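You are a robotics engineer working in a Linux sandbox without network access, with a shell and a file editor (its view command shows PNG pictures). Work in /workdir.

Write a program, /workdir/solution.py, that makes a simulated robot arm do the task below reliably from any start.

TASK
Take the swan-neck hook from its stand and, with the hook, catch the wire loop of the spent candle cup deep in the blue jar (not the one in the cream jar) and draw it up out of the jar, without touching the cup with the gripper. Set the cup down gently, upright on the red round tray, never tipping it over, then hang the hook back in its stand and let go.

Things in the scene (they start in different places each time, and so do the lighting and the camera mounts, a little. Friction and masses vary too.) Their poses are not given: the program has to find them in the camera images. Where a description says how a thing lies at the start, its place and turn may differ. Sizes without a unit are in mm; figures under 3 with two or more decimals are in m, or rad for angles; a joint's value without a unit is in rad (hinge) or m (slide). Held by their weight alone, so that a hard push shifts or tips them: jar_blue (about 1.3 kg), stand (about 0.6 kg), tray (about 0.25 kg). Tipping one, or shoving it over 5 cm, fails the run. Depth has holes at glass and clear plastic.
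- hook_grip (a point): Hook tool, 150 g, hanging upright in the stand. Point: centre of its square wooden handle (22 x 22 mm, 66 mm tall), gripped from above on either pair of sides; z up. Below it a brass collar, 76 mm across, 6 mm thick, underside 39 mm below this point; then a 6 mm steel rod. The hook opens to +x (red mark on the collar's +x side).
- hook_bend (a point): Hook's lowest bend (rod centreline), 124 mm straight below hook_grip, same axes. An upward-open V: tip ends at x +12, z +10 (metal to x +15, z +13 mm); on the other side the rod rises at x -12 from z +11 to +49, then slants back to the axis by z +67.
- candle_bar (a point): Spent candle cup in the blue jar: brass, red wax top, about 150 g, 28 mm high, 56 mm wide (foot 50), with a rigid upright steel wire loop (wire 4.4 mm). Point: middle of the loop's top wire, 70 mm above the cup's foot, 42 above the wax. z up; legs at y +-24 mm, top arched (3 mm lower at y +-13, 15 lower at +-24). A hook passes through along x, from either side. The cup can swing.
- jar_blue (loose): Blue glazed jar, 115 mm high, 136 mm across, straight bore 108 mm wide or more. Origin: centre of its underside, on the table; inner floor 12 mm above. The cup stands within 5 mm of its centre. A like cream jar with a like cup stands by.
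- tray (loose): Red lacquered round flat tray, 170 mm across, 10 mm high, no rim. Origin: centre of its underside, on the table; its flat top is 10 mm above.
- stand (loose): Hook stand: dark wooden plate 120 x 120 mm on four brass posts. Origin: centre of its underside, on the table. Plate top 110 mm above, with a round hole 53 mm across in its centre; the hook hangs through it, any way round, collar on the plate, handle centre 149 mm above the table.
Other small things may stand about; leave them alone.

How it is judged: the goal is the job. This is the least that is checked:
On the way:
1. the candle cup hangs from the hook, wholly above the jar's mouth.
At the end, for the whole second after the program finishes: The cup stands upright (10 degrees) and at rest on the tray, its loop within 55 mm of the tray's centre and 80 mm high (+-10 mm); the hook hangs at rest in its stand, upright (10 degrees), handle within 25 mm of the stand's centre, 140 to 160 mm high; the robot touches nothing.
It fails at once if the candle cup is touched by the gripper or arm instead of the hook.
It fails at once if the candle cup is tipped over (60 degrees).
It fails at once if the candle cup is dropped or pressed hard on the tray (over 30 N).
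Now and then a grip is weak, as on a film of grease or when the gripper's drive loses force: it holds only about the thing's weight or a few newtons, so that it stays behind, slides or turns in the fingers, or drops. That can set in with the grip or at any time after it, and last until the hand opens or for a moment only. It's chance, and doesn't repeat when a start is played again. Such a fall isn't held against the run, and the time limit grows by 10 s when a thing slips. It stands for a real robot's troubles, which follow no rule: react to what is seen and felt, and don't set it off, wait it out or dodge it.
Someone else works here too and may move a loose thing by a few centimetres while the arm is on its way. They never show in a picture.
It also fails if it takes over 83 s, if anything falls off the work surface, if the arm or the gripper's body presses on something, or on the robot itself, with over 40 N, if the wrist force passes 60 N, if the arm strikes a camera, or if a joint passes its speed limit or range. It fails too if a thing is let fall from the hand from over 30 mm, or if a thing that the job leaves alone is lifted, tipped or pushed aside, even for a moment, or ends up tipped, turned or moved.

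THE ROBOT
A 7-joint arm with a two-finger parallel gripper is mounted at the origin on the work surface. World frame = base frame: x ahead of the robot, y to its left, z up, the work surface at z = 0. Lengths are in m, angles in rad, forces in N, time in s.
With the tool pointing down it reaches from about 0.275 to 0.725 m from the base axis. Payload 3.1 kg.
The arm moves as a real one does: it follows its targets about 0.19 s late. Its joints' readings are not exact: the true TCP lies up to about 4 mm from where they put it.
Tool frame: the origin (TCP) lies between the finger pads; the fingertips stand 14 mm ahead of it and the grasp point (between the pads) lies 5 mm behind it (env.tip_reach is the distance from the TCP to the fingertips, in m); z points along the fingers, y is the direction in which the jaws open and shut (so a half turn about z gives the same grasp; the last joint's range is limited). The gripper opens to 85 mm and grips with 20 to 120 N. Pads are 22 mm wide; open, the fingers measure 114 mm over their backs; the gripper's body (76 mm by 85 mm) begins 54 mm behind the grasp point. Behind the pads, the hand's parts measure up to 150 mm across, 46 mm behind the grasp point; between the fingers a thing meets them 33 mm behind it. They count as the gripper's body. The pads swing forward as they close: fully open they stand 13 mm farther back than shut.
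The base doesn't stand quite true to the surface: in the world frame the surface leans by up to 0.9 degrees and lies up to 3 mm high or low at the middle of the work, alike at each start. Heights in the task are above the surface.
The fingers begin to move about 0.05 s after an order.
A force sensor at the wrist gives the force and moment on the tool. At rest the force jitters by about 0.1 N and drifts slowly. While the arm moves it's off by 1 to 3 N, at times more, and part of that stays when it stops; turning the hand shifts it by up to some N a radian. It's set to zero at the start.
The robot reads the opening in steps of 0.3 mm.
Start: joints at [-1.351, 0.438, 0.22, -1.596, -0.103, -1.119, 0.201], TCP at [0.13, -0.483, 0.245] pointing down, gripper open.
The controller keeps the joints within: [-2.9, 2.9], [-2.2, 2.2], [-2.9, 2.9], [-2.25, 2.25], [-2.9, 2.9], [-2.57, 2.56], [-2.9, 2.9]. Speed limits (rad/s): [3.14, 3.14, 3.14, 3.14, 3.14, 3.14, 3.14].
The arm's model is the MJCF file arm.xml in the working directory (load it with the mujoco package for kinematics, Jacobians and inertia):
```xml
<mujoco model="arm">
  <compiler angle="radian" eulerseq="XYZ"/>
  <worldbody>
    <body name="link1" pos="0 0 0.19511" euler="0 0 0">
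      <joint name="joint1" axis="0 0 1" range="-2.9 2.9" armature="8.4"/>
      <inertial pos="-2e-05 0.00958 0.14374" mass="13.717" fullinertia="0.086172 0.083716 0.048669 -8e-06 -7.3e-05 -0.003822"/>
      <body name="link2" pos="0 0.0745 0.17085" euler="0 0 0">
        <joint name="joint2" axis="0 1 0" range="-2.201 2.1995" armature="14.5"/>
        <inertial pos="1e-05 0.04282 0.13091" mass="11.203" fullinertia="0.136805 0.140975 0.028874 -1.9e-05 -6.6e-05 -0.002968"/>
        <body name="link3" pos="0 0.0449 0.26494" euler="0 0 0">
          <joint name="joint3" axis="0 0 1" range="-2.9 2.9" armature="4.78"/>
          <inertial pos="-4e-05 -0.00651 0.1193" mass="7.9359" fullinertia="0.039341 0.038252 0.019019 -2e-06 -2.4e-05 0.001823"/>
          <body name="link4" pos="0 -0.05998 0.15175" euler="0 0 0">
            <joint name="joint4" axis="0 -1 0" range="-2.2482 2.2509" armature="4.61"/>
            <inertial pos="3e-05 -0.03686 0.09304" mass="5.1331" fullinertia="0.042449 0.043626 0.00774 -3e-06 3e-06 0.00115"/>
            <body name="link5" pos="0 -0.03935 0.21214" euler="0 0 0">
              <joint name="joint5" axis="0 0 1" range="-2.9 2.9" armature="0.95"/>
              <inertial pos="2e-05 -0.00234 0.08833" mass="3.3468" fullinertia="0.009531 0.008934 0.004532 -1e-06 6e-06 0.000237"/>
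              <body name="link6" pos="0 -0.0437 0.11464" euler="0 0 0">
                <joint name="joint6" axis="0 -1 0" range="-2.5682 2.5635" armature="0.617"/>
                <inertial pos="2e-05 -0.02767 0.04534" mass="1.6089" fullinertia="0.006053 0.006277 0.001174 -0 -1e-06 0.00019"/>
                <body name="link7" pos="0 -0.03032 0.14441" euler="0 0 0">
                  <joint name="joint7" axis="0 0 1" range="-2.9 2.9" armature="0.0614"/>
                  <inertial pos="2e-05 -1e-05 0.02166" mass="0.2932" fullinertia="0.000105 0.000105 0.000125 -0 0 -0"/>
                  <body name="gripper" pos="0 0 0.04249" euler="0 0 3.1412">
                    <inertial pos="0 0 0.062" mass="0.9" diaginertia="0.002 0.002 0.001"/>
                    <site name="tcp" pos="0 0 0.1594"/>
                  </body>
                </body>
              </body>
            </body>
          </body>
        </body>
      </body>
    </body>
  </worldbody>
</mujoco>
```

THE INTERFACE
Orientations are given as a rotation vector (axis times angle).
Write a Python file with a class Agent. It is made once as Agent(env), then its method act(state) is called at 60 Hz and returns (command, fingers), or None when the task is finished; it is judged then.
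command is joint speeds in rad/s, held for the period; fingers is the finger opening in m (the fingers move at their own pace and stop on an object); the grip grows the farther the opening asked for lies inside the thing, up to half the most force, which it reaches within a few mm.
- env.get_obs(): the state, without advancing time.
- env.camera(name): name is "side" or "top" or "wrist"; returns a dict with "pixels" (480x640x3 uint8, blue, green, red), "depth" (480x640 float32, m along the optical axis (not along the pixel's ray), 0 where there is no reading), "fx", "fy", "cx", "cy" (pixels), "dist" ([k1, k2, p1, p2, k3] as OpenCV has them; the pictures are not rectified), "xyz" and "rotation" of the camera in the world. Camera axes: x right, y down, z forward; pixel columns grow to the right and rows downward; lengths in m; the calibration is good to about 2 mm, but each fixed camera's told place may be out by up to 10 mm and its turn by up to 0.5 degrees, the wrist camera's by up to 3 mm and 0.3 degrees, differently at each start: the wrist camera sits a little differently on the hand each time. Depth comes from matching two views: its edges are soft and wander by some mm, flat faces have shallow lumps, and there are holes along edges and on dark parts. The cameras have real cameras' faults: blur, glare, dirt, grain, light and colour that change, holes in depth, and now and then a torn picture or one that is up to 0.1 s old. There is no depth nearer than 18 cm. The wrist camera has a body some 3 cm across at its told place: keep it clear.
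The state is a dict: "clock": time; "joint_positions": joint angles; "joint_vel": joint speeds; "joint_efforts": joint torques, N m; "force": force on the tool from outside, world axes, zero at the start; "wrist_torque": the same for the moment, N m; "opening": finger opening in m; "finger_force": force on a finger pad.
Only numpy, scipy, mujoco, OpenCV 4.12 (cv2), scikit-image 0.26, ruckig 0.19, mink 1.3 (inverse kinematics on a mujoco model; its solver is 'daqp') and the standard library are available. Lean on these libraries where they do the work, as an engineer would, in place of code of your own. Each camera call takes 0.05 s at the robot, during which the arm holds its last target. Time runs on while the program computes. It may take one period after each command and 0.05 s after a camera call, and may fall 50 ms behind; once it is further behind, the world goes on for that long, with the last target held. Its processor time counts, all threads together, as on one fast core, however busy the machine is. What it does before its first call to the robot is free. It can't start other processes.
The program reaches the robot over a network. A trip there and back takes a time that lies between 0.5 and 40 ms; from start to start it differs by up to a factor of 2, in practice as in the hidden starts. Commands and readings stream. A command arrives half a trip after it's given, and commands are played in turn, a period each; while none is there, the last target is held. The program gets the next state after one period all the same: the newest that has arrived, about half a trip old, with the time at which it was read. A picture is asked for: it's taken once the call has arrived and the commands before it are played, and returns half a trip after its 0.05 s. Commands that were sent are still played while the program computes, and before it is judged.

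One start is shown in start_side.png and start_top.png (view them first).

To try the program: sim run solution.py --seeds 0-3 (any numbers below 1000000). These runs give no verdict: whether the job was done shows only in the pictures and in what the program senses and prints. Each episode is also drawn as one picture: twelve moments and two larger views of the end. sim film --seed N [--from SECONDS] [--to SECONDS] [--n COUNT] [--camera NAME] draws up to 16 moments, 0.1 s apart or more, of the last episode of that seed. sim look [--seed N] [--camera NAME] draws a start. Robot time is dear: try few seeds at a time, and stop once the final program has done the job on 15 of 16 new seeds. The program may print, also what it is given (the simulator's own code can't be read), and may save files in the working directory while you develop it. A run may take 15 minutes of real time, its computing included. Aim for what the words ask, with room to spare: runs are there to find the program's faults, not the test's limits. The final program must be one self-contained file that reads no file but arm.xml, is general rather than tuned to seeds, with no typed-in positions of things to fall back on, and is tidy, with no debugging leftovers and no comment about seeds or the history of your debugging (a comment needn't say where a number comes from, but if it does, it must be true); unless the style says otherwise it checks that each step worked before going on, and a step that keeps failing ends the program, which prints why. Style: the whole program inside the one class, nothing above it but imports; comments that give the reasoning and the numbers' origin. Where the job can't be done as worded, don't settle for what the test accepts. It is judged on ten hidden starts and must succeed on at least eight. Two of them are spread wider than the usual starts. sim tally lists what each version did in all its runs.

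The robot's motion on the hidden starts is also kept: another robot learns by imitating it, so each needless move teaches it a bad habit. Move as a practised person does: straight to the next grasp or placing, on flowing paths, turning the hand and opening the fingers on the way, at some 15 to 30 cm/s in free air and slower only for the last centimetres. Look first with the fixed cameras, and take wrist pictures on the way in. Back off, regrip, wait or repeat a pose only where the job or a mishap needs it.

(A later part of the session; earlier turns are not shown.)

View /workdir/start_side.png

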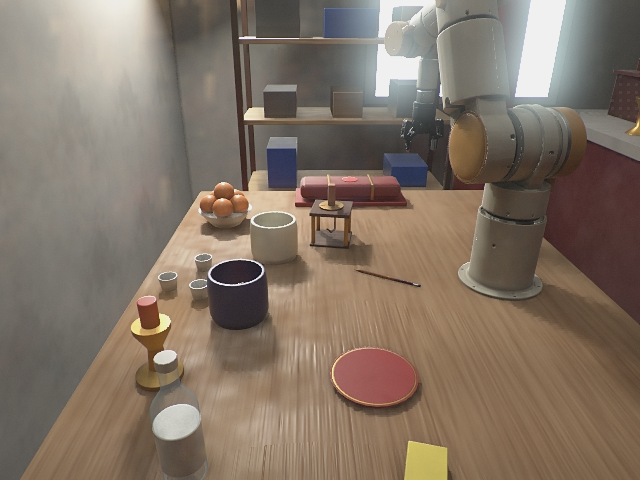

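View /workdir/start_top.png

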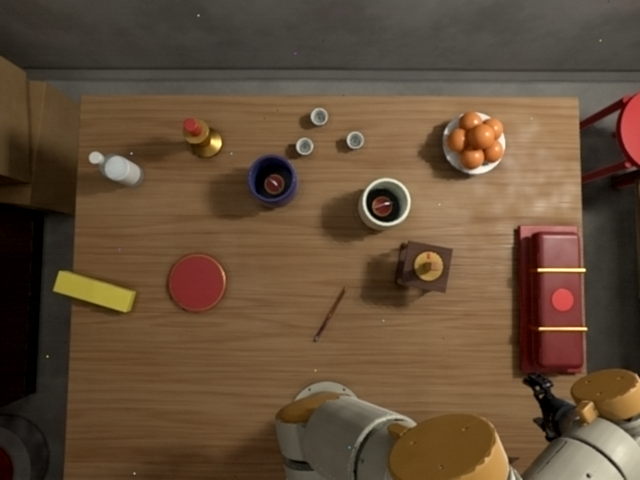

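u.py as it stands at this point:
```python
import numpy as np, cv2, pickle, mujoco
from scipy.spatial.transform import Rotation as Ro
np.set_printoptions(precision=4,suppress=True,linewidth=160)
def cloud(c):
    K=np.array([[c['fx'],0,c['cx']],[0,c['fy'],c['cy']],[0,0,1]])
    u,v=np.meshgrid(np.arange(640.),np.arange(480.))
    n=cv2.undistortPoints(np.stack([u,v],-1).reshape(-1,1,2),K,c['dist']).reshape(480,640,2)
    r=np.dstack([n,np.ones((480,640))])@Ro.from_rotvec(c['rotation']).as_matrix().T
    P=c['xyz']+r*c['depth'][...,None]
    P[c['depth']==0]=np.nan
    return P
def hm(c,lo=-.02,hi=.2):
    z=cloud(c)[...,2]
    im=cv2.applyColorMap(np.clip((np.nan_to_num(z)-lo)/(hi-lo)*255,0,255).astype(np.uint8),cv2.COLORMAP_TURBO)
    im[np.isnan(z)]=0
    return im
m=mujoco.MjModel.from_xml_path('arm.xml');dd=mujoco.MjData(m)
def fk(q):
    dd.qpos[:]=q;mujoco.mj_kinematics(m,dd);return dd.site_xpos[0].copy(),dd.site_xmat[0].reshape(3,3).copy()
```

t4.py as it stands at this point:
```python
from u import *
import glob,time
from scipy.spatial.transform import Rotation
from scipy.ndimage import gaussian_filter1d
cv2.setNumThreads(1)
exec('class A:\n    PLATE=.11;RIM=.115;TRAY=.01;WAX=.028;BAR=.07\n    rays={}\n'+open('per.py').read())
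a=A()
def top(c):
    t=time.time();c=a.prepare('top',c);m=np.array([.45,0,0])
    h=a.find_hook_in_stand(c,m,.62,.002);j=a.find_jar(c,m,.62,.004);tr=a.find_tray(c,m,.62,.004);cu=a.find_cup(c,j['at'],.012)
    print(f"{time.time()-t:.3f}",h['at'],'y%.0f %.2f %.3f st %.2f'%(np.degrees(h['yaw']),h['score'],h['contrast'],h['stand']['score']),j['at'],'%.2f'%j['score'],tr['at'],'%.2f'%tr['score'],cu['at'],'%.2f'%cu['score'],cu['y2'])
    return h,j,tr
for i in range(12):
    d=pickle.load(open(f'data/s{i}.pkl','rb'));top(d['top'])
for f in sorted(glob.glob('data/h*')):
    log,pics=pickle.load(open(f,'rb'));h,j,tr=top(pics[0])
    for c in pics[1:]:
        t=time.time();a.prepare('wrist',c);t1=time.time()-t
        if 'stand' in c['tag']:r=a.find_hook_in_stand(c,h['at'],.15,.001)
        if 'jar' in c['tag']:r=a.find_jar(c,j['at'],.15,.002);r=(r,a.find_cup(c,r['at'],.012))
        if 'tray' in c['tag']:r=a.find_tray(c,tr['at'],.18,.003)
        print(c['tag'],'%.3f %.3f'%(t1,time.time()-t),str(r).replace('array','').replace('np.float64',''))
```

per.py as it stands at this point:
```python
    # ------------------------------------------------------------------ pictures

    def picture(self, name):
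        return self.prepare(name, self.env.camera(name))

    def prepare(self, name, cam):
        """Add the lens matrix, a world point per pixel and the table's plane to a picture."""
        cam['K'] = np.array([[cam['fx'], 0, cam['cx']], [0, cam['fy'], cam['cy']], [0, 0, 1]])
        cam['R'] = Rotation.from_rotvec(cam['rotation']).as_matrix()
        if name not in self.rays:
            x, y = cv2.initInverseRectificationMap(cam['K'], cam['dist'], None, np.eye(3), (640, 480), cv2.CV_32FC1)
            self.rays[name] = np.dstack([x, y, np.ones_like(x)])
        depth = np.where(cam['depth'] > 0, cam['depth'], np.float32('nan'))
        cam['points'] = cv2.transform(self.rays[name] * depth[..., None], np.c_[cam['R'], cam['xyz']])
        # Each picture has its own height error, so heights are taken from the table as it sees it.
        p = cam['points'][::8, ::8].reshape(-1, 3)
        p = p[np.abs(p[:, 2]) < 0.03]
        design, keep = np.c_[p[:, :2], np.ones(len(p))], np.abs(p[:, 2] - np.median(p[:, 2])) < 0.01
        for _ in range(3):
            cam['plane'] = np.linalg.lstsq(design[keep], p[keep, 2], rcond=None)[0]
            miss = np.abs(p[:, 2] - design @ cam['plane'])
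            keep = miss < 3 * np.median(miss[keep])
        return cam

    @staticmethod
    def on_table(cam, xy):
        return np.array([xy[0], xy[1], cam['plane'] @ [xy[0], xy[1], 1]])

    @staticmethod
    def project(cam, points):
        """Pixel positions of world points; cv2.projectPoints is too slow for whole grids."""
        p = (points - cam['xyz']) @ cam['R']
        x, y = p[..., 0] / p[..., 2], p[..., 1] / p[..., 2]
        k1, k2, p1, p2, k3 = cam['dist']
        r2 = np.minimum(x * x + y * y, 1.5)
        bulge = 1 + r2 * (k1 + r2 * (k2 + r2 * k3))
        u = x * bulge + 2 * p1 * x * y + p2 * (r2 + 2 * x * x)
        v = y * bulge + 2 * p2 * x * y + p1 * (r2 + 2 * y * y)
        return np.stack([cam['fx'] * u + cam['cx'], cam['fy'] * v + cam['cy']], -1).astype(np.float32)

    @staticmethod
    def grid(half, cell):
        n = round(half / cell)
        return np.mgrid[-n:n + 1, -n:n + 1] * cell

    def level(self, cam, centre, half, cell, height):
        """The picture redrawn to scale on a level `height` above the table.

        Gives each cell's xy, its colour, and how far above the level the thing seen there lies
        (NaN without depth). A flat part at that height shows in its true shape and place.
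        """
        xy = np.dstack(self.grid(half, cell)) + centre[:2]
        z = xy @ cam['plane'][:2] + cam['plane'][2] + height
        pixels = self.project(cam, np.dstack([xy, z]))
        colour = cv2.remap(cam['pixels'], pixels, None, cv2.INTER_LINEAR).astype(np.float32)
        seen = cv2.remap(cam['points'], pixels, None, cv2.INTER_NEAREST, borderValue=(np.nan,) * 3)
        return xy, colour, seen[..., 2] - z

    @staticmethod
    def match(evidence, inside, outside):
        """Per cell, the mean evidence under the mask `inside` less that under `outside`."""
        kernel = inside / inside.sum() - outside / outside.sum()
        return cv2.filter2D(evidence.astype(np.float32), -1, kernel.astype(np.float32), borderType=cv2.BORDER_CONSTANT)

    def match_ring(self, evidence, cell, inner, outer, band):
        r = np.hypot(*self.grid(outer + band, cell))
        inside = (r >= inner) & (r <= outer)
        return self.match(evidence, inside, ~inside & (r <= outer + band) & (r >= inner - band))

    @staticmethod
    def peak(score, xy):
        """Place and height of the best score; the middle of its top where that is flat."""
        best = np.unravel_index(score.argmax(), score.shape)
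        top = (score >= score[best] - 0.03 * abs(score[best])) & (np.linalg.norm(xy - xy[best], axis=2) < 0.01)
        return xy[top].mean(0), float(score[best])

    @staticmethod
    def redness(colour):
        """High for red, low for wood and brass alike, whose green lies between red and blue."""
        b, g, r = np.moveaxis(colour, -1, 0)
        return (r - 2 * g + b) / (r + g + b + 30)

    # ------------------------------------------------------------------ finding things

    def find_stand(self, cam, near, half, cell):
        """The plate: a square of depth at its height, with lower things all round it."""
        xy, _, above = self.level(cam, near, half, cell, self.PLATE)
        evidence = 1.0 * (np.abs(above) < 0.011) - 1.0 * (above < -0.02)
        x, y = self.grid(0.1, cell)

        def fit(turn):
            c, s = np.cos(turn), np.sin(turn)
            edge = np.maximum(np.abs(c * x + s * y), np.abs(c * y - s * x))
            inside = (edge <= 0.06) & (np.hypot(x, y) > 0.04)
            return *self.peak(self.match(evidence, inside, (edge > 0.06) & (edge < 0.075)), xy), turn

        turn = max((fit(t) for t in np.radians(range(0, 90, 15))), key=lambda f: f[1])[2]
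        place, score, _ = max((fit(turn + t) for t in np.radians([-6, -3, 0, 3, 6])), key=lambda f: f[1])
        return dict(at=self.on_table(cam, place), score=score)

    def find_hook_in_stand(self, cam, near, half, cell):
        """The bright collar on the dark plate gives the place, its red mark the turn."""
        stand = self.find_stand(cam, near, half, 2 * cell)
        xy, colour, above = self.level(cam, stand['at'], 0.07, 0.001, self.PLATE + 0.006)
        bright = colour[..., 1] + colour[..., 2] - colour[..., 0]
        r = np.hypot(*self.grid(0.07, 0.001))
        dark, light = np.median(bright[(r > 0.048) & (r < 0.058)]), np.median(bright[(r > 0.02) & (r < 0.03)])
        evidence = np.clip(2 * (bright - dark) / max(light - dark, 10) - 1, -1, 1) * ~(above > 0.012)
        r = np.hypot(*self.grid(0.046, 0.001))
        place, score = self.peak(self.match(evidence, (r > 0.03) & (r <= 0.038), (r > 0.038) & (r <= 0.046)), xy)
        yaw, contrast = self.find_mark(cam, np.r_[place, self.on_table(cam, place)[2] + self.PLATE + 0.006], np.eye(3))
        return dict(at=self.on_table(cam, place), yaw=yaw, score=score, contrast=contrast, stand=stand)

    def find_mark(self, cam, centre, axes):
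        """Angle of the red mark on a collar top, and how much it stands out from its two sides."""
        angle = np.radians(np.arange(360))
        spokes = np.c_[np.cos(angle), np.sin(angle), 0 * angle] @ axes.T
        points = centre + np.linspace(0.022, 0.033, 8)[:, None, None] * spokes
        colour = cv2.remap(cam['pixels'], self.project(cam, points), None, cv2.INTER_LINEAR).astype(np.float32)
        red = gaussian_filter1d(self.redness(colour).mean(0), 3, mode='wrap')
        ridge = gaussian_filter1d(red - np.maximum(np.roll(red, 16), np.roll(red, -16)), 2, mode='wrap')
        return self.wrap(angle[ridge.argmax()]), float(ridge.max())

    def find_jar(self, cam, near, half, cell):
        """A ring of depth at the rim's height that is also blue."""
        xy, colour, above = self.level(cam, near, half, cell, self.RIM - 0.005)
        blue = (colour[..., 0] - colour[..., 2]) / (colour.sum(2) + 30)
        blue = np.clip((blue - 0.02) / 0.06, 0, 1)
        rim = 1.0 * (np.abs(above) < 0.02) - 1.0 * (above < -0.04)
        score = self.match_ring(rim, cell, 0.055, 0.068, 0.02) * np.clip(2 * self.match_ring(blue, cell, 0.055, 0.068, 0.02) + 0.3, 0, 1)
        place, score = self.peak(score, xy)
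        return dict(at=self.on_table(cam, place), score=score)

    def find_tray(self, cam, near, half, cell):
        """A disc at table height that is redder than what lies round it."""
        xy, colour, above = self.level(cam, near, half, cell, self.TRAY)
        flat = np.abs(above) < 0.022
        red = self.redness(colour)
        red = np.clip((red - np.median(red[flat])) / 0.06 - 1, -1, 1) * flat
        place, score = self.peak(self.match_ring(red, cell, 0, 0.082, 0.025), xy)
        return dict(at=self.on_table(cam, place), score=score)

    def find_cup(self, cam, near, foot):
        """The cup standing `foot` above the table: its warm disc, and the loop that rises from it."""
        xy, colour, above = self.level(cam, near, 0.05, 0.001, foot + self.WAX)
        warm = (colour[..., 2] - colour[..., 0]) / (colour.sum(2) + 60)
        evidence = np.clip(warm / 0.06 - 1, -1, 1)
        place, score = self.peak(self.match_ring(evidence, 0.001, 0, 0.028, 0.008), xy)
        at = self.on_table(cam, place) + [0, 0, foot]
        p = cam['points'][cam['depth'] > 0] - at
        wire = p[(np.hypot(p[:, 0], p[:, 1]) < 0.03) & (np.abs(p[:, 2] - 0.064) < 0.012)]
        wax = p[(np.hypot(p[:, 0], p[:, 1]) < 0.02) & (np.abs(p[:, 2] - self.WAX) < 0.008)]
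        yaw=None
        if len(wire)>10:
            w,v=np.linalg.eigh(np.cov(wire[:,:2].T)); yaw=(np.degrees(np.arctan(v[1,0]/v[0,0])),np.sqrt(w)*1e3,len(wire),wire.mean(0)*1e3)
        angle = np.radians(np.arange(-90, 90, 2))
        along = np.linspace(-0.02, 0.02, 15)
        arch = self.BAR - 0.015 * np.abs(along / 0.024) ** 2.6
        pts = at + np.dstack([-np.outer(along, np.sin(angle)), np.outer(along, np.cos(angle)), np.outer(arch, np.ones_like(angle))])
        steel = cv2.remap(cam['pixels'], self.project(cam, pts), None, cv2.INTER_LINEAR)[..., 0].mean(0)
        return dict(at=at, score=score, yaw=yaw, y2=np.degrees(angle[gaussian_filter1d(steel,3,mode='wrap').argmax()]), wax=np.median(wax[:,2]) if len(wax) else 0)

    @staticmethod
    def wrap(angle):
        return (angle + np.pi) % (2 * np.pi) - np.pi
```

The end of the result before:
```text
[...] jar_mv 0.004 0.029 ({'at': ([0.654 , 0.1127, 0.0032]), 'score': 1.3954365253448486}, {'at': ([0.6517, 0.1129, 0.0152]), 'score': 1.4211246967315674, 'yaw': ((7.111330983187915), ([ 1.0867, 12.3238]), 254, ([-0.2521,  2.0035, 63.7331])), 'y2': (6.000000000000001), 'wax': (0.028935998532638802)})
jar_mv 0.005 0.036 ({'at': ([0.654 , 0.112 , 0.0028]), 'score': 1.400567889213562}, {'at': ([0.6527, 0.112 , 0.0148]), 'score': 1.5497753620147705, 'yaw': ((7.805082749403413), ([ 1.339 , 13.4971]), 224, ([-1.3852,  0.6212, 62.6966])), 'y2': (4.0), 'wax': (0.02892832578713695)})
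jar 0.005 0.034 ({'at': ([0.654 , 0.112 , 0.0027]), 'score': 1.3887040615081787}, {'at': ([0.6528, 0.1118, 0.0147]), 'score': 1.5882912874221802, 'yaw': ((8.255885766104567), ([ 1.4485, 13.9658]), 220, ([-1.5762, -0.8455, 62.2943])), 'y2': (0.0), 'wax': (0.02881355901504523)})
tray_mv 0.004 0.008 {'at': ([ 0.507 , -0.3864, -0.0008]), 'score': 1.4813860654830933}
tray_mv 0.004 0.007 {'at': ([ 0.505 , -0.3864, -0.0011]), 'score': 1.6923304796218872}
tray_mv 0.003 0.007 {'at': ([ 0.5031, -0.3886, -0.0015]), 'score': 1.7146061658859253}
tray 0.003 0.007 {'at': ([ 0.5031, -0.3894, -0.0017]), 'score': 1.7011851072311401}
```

```bash
cd /workdir; cat > t5.py <<'E'
exec(open('t4.py').read().split('def top')[0])
r1=[];r2=[]
for i in range(12):
    d=pickle.load(open(f'data/s{i}.pkl','rb'));c=a.prepare('top',d['top']);m=np.array([.45,0,0])
    h=a.find_hook_in_stand(c,m,.62,.002);j=a.find_jar(c,m,.62,.004);cu=a.find_cup(c,j['at'],.012)
    r1.append(a.level(c,h['at'],.07,.0005,.116)[1][::-1,::-1]);r2.append(a.level(c,j['at'],.07,.0005,.075)[1][::-1,::-1])
cv2.imwrite('m.png',np.vstack([np.hstack(r1[:6]),np.hstack(r1[6:]),np.hstack(r2[:6]),np.hstack(r2[6:])]))
E
python t5.py
```

View /workdir/m.png

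```text
[ WARN:0@3.133] global loadsave.cpp:1063 imwrite_ Unsupported depth image for selected encoder is fallbacked to CV_8U.
```

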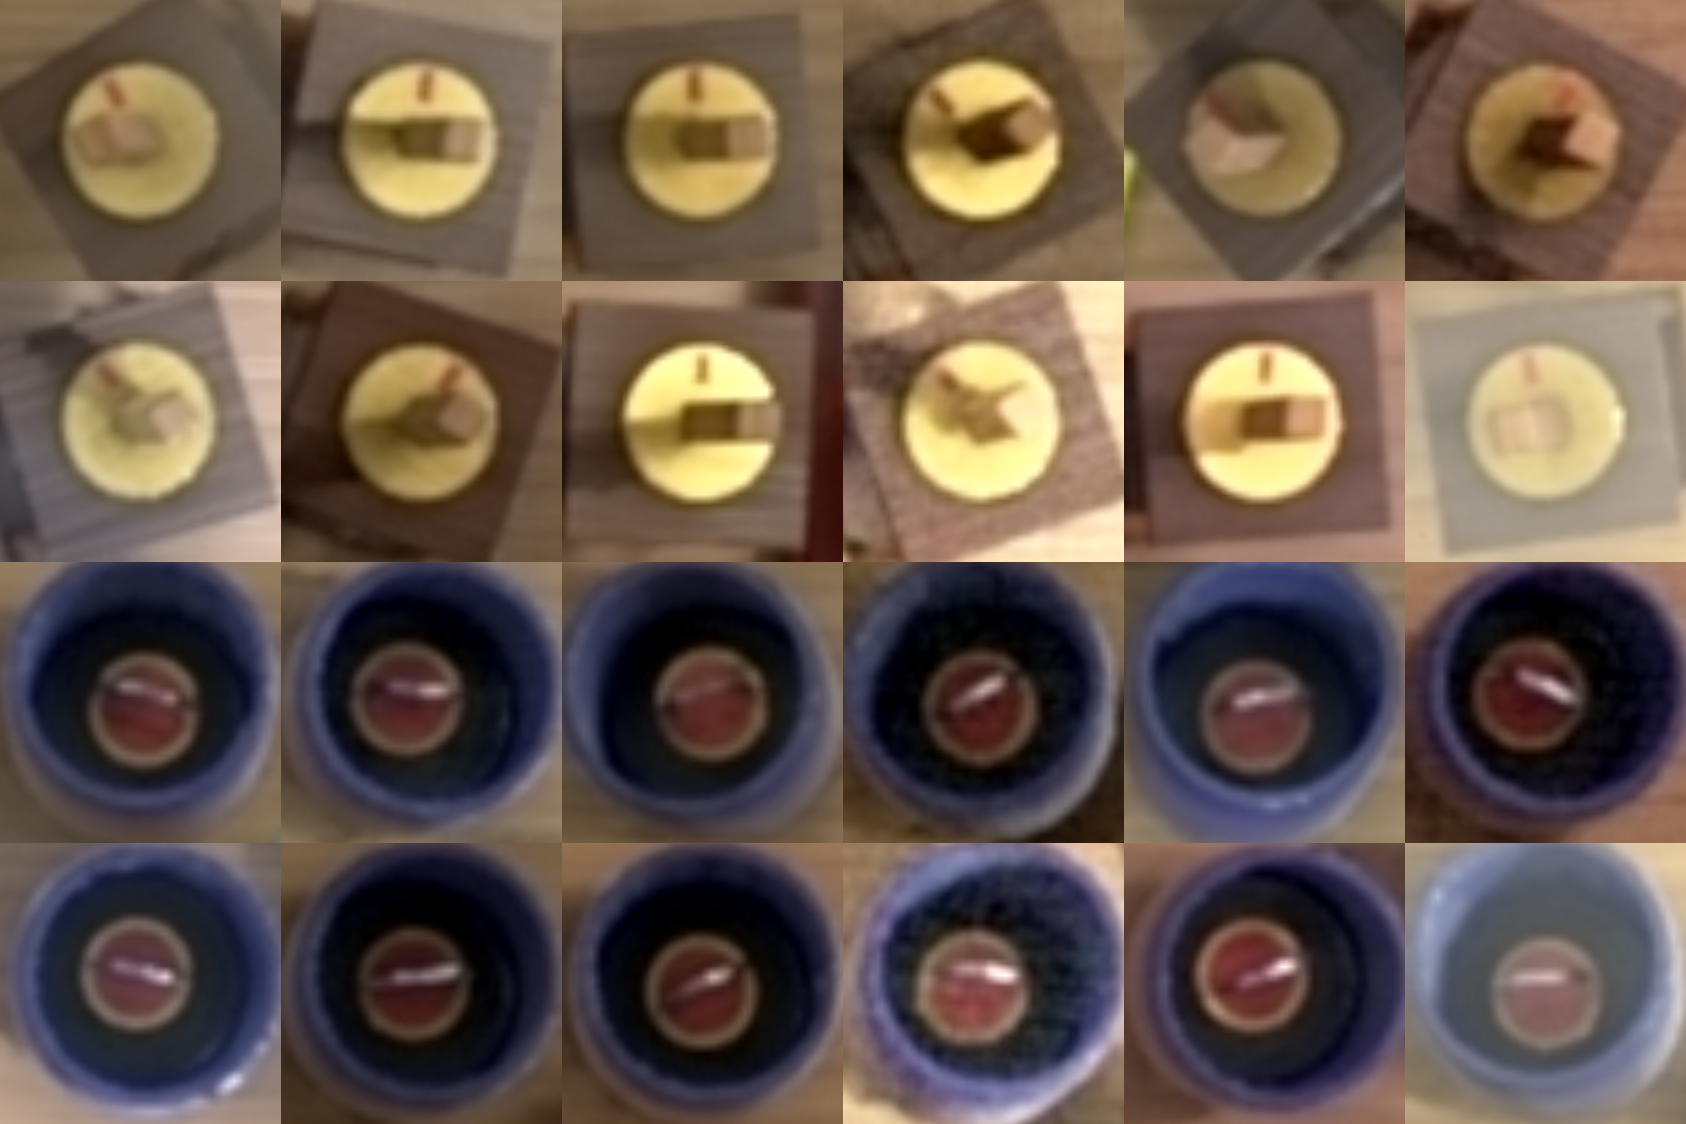

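```bash
cd /workdir; cat > solution.py <<'E'
import cv2
import mink
import mujoco
import numpy as np
import ruckig
from scipy.ndimage import gaussian_filter1d
from scipy.spatial.transform import Rotation


class Agent:
    DT = 1 / 60
    START = np.array([-1.351, 0.438, 0.22, -1.596, -0.103, -1.119, 0.201])
    DOWN = np.diag([1.0, -1.0, -1.0])
    UP = np.array([0.0, 0.0, 1.0])

    PLATE, RIM, JAR_FLOOR, TRAY = 0.110, 0.115, 0.012, 0.010
    WAX, BAR = 0.028, 0.070
    COLLAR, HANDLE_TOP = 0.091, 0.157
    HUNG = 0.025
    REACH = 0.129
    THREAD = 0.043
    SEAT = 0.063
    BACK = 0.027
    CRUISE = 0.150
    OPEN, SHUT = 0.055, 0.010

    class Mishap(Exception):
        pass

    def __init__(self, env):
        cv2.setNumThreads(1)
        self.env = env
        self.model = mujoco.MjModel.from_xml_path('arm.xml')
        self.sensed = mink.Configuration(self.model)
        self.target = mink.Configuration(self.model)
        self.reach = mink.FrameTask('tcp', 'site', position_cost=1.0, orientation_cost=0.3)
        self.posture = mink.PostureTask(self.model, cost=[0, 0, 0.01, 0, 0.01, 0, 0], gain=0.01)
        self.posture.set_target(np.zeros(7))
        self.limits = [mink.ConfigurationLimit(self.model),
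                       mink.VelocityLimit(self.model, {f'joint{i}': 2.2 for i in range(1, 8)})]
        self.planner = ruckig.Ruckig(6, self.DT)
        self.plan, self.step = ruckig.InputParameter(6), ruckig.OutputParameter(6)
        together, alone = ruckig.Synchronization.Phase, ruckig.Synchronization.No
        self.plan.per_dof_synchronization = [together, together, alone, alone, alone, alone]
        self.plan.max_acceleration = [0.7, 0.7, 0.8, 3.0, 2.0, 2.0]
        self.plan.max_jerk = [5.0, 5.0, 6.0, 20.0, 15.0, 15.0]
        self.rays = {}
        self.fingers = 0.085
        self.script = None
        self.set_grip(0)

    def act(self, state):
        self.state = state
        self.sensed.update(state['joint_positions'])
        if self.script is None:
            self.begin()
        try:
            next(self.script)
        except StopIteration:
            return None
        self.planner.update(self.plan, self.step)
        self.step.pass_to_input(self.plan)
        at, axes = self.to_pose(self.plan.current_position)
        self.reach.set_target(mink.SE3.from_rotation_and_translation(mink.SO3.from_matrix(axes), at))
        speeds = mink.solve_ik(self.target, [self.reach, self.posture], self.DT, 'daqp', damping=1e-6, limits=self.limits)
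        self.target.integrate_inplace(speeds, self.DT)
        return speeds, self.fingers

    def begin(self):
        q = self.state['joint_positions']
        self.target.update(self.START if np.abs(q - self.START).max() < 0.02 else q)
        self.plan.current_position = self.to_coordinates(*self.hand(self.target))
        self.aim(self.bend(self.target), self.hook_yaw())
        self.script = self.job()

    # ------------------------------------------------------------------ the job

    def job(self):
        try:
            yield from self.survey()
            yield from self.take_hook()
            yield from self.catch_cup()
            yield from self.set_cup_down()
            yield from self.hang_hook()
        except self.Mishap as why:
            print('Stopped:', why)

    def survey(self):
        middle = np.array([0.45, 0.0])
        cam = self.picture('top')
        self.stand = self.find_stand(cam, middle, 0.65, 0.005)
        self.hook = self.find_hook_in_stand(cam, self.stand)
        self.jar = self.find_jar(cam, middle, 0.65, 0.004)
        self.tray = self.find_tray(cam, middle, 0.65, 0.005)
        self.cup = self.find_cup(cam, self.jar['at'], self.JAR_FLOOR)
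        self.cup['yaw'] = self.loop_by_colour(cam, self.cup['at'])
        yield

    def take_hook(self):
        def look(cam):
            self.stand = self.find_stand(cam, self.stand['at'], 0.15, 0.002)
            hook = self.find_hook_in_stand(cam, self.stand)
            if hook['score'] > 0.9 and hook['contrast'] > 12:
                self.hook = hook
                return goal()

        def goal():
            return self.hook['at'] + self.HUNG * self.UP, self.hook['yaw']

        self.fingers = self.OPEN
        at, yaw = yield from self.approach(goal(), look, 0.135, 0.09, 0.1)
        yield from self.move(at, yaw, 0.001)
        yield from self.settle(0.004)
        self.fingers = self.SHUT
        yield from self.until(lambda: self.state['finger_force'] > 30, 1.0)
        self.picture('wrist')
        yield from self.move(at + (self.CRUISE - self.HUNG) * self.UP, yaw, 0.025)

    def catch_cup(self):
        def look(cam):
            jar = self.find_jar(cam, self.jar['at'], 0.15, 0.003)
            cup = self.find_cup(cam, jar['at'], self.JAR_FLOOR)
            cup['yaw'] = self.loop_by_depth(cam, cup['at'])
            if jar['score'] > 0.4 and cup['score'] > 0.8 and cup['yaw'] is not None:
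                self.jar, self.cup = jar, cup
                return goal()

        def goal():
            yaw = self.hook_yaw() + self.wrap(2 * (self.cup['yaw'] - self.hook_yaw())) / 2
            return self.cup['at'] + self.THREAD * self.UP - self.BACK * self.heading(yaw), yaw

        at, yaw = yield from self.approach(goal(), look, self.CRUISE + 0.01, 0.135, 0.1)
        yield from self.move(at, yaw, 0.004)
        at = at + self.BACK * self.heading(yaw)
        yield from self.move(at, yaw, 0.002, speed=0.08)
        yield from self.move(at + 0.16 * self.UP, yaw, 0.135, climb=0.07)
        yield from self.move(at + 0.16 * self.UP, yaw, 0.015)
        self.picture('wrist')

    def set_cup_down(self):
        def look(cam):
            tray = self.find_tray(cam, self.tray['at'], 0.2, 0.003)
            if tray['score'] > 0.7:
                self.tray = tray
                return goal()

        def goal():
            return self.tray['at'] + (self.TRAY + self.THREAD) * self.UP, self.hook_yaw()

        at, yaw = yield from self.approach(goal(), look, self.CRUISE + self.SEAT, 0.12, 0.045)
        yield from self.move(at, yaw, 0.055)
        yield from self.move(at, yaw, 0.003, climb=0.05)
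        at = at - 0.03 * self.heading(yaw)
        yield from self.move(at, yaw, 0.004, speed=0.1)
        self.picture('wrist')
        yield from self.move(at + 0.1 * self.UP, yaw, 0.03)
        self.picture('wrist')

    def hang_hook(self):
        def look(cam):
            stand = self.find_stand(cam, self.stand['at'], 0.15, 0.002)
            if stand['score'] > 0.6:
                self.stand = stand
                return goal()

        def goal():
            return self.stand['at'] + (self.HUNG + 0.001) * self.UP, self.hook_yaw()

        at, yaw = yield from self.approach(goal(), look, self.CRUISE + 0.01, 0.135, 0.1)
        yield from self.move(at, yaw, 0.03)
        yield from self.move(at, yaw, 0.001, climb=0.06)
        yield from self.settle(0.002)
        self.fingers = self.OPEN
        yield from self.until(lambda: self.state['opening'] > 0.036, 1.0)
        yield from self.move(at + 0.07 * self.UP, yaw, 0.001)
        self.picture('wrist')

    # ------------------------------------------------------------------ moving

    def approach(self, goal, look, cruise, gate, funnel):
        at, yaw = goal
        start = self.bend(self.target)
        via = self.detour(start, at)
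        last_look, previous, sure, blind = -1.0, None, False, 0
        while True:
            lead, now = self.bend(self.target), self.bend(self.sensed)
            gap, lag_gap = np.hypot(*(lead - at)[:2]), np.hypot(*(now - at)[:2])
            if via is not None and np.hypot(*(lead - via)[:2]) < 0.13:
                via = None
            if lag_gap < 0.14 and self.state['clock'] - last_look > 0.3:
                last_look = self.state['clock']
                seen = look(self.picture('wrist'))
                blind = 0 if seen else blind + 1
                if blind > 6:
                    raise self.Mishap('lost sight')
                if seen:
                    sure = previous is not None and lag_gap < 0.04 and np.linalg.norm(seen[0] - previous) < 0.005
                    at, yaw = seen
                    previous = at
                    continue
            if sure and gap < 0.004 and abs(self.wrap(self.hook_yaw(self.target) - yaw)) < 0.1:
                return at, yaw
            height = gate if gap < funnel and previous is not None else cruise
            self.aim(np.r_[(at if via is None else via)[:2], at[2] * 0 + height], yaw, climb=0.2 if height > lead[2] else 0.1)
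            yield

    @staticmethod
    def detour(start, end):
        line = np.linspace(start[:2], end[:2], 21)
        radius = np.hypot(*line.T)
        if radius.min() > min(0.33, radius[0] - 0.02, radius[-1] - 0.02):
            return None
        return np.r_[line[radius.argmin()] * 0.37 / radius.min(), 0]

    def move(self, at, yaw, within, **pace):
        self.aim(at, yaw, **pace)
        while np.linalg.norm(self.bend(self.target) - at) > within:
            yield

    def settle(self, within):
        yield from self.until(lambda: np.linalg.norm(self.bend(self.sensed) - self.bend(self.target)) < within, 0.8)

    def until(self, done, patience):
        end = self.state['clock'] + patience
        while not done() and self.state['clock'] < end:
            yield
        return done()

    def aim(self, at, yaw, speed=0.28, climb=0.2):
        axes = Rotation.from_euler('z', yaw).as_matrix() @ self.held_axes.T
        goal = self.to_coordinates(at - axes @ self.held_at, axes)
        way = np.abs(goal - self.plan.current_position)[:2] + 1e-6
        flat = speed * way.max() / np.hypot(*way)
        self.plan.target_position = goal
        self.plan.max_velocity = [flat, flat, climb, 1.0, 0.8, 0.8]

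    def to_pose(self, c):
        turn = Rotation.from_rotvec([c[4], c[5], 0]) * Rotation.from_euler('z', c[3])
        return np.array(c[:3]), turn.as_matrix() @ self.DOWN

    def to_coordinates(self, at, axes):
        lean = Rotation.align_vectors([axes[:, 2]], [-self.UP])[0]
        x = lean.inv().apply(axes[:, 0])
        bearing = np.arctan2(at[1], at[0])
        return np.r_[at, bearing + self.wrap(np.arctan2(x[1], x[0]) - bearing), lean.as_rotvec()[:2]]

    def set_grip(self, quarter_turns):
        self.held_at = self.REACH * self.UP
        self.held_axes = self.DOWN @ Rotation.from_euler('z', quarter_turns * np.pi / 2).as_matrix()

    @staticmethod
    def hand(arm):
        return arm.data.site_xpos[0].copy(), arm.data.site_xmat[0].reshape(3, 3).copy()

    def bend(self, arm):
        at, axes = self.hand(arm)
        return at + axes @ self.held_at

    def hook_yaw(self, arm=None):
        x = self.hand(arm or self.target)[1] @ self.held_axes[:, 0]
        return np.arctan2(x[1], x[0])

    @staticmethod
    def heading(yaw):
        return np.array([np.cos(yaw), np.sin(yaw), 0.0])

E
python - <<'E'
p=open('per.py').read()
p=p.replace('''    def find_hook_in_stand(self, cam, near, half, cell):''','''    def find_hook_in_stand(self, cam, stand):''').replace("        stand = self.find_stand(cam, near, half, 2 * cell)\n","").replace(", stand=stand)",")")
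p=p.replace("gaussian_filter1d(self.redness(colour).mean(0), 3, mode='wrap')","gaussian_filter1d((colour[..., 2] - colour[..., 1]).mean(0), 3, mode='wrap')")
i=p.index("    def find_cup");j=p.index("    @staticmethod\n    def wrap")
p=p[:i]+'''    def find_cup(self, cam, near, foot):
        """The cup standing `foot` above the table: a disc at the wax's height, and warm in colour."""
        xy, colour, above = self.level(cam, near, 0.05, 0.001, foot + self.WAX)
        warm = colour[..., 2] - colour[..., 0]
        low, high = np.percentile(warm, [50, 90])
        evidence = np.clip(3 * (warm - low) / max(high - low, 20) - 1, -1, 1)
        evidence += 1.0 * (np.abs(above) < 0.008) - 1.0 * (above < -0.015)
        place, score = self.peak(self.match_ring(evidence / 2, 0.001, 0, 0.028, 0.008), xy)
        return dict(at=self.on_table(cam, place) + foot * self.UP, score=score)

    def loop_by_colour(self, cam, foot):
        """The way through the loop: across the pale streak that its wire draws on the wax."""
        pale = self.level(cam, foot, 0.025, 0.001, foot[2] - self.on_table(cam, foot)[2] + self.BAR - 0.003)[1][..., 0]
        gx, gy = np.gradient(cv2.GaussianBlur(pale, (0, 0), 1.5))
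        middle = np.hypot(*self.grid(0.025, 0.001)) < 0.013
        return float(np.angle(((gx + 1j * gy) ** 2)[middle].sum()) / 2)

    def loop_by_depth(self, cam, foot):
        """The way through the loop from the depth points on its arch; None if they form no line."""
        p = cam['points'][np.abs(cam['points'][..., 2] - foot[2] - 0.064) < 0.012][:, :2] - foot[:2]
        p = p[np.hypot(*p.T) < 0.028]
        if len(p) < 25:
            return None
        spread, axes = np.linalg.eigh(np.cov(p.T))
        if spread[1] < max(6 * spread[0], 0.006 ** 2):
            return None
        return float(np.arctan2(axes[1, 0], axes[0, 0]))

'''+p[j:]
open('solution.py','a').write(p)
E
cat > devtail.py <<'E'

import pickle, time, os
Base=Agent
def _f(r):
    if isinstance(r,dict): return '{'+' '.join(f'{k}={_f(v)}' for k,v in r.items())+'}'
    if isinstance(r,np.ndarray): return str(np.round(r,4).tolist())
    if isinstance(r,(tuple,list)): return '('+', '.join(_f(x) for x in r)+')'
    if isinstance(r,(float,np.floating)): return f'{r:.3f}'
    return str(r)
class Agent(Base):
    def __init__(s,env):
        s.log=[];s.pics=[];s.txt=[];s.phase='';s.id=f'{int(time.time()*100)%10000000}'
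        print('ID',s.id)
        Base.__init__(s,env)
    def say(s,*a): s.txt.append(f"{s.state['clock']:.2f} "+' '.join(_f(x) for x in a))
    def prepare(s,name,cam):
        s.pics.append(dict(cam,name=name,st=s.state,phase=s.phase,held=(s.held_at.copy(),s.held_axes.copy())));s.say('PIC',len(s.pics)-1,name,s.bend(s.sensed))
        return Base.prepare(s,name,cam)
    def dump(s):
        with open(f'runs/{s.id}.pkl','wb') as f: pickle.dump((s.log,s.pics),f)
        open(f'runs/{s.id}.txt','w').write('\n'.join(s.txt)+'\n')
    def act(s,st):
        t=time.process_time()
        try: r=Base.act(s,st)
        except BaseException:
            s.dump(); raise
        s.log.append((st,s.target.q.copy(),s.phase,s.bend(s.sensed),s.bend(s.target),s.fingers,time.process_time()-t))
        if r is None or (np.linalg.norm(st['force'])>35 and not hasattr(s,'dd')):
            s.dd=1; s.dump()
        return r
def _w(n):
    f=getattr(Base,n)
    def g(s,*a,**k):
        r=f(s,*a,**k); s.say('  ',n,r); return r
    setattr(Agent,n,g)
def _p(n):
    f=getattr(Base,n)
    def g(s,*a,**k):
        s.phase=n; s.say('PHASE',n); return (yield from f(s,*a,**k))
    setattr(Agent,n,g)
for n in dir(Base):
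    if n.startswith(('find_','loop_by')) and n!='find_mark': _w(n)
    if n in('survey','take_hook','catch_cup','set_cup_down','hang_hook','recover','retrieve_hook'): _p(n)
E
mkdir -p runs; cat > go.sh <<'E'
cat solution.py devtail.py > dev.py; sim run dev.py --seeds $1
E
cat > t6.py <<'E'
from u import *
from solution import Agent
a=Agent(None)
import time
for i in range(12):
    c=pickle.load(open(f'data/s{i}.pkl','rb'))['top'];a.picture=lambda n:a.prepare(n,c);t=time.time()
    next(a.survey());print('%.2f'%(time.time()-t),'st %.2f hook %.2f y%.0f c%.0f jar %.2f tray %.2f cup %.2f y%.0f'%(a.stand['score'],a.hook['score'],np.degrees(a.hook['yaw']),a.hook['contrast'],a.jar['score'],a.tray['score'],a.cup['score'],np.degrees(a.cup['yaw'])))
E
python t6.py
```

```text
0.27 st 1.55 hook 1.38 y28 c7 jar 1.06 tray 1.62 cup 0.84 y-14
0.20 st 1.49 hook 1.27 y-6 c5 jar 0.97 tray 1.55 cup 0.79 y-3
0.17 st 1.47 hook 1.26 y6 c4 jar 0.79 tray 1.60 cup 0.85 y16
0.20 st 1.42 hook 1.22 y45 c3 jar 0.72 tray 1.49 cup 0.99 y29
0.18 st 1.54 hook 1.29 y57 c2 jar 1.12 tray 1.49 cup 0.98 y13
0.19 st 1.52 hook 1.27 y-26 c7 jar 0.51 tray 1.46 cup 0.97 y-26
0.19 st 1.40 hook 1.37 y33 c5 jar 0.91 tray 1.59 cup 1.15 y-15
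0.19 st 1.47 hook 1.39 y-32 c5 jar 0.66 tray 1.50 cup 0.92 y9
0.20 st 1.56 hook 1.26 y1 c23 jar 0.41 tray 1.58 cup 0.80 y23
0.21 st 1.59 hook 1.32 y44 c6 jar 0.87 tray 1.42 cup 1.04 y-9
0.18 st 1.45 hook 1.36 y-1 c27 jar 0.55 tray 1.54 cup 1.12 y22
0.19 st 1.53 hook 1.37 y15 c6 jar 0.76 tray 1.71 cup 1.01 y3
```

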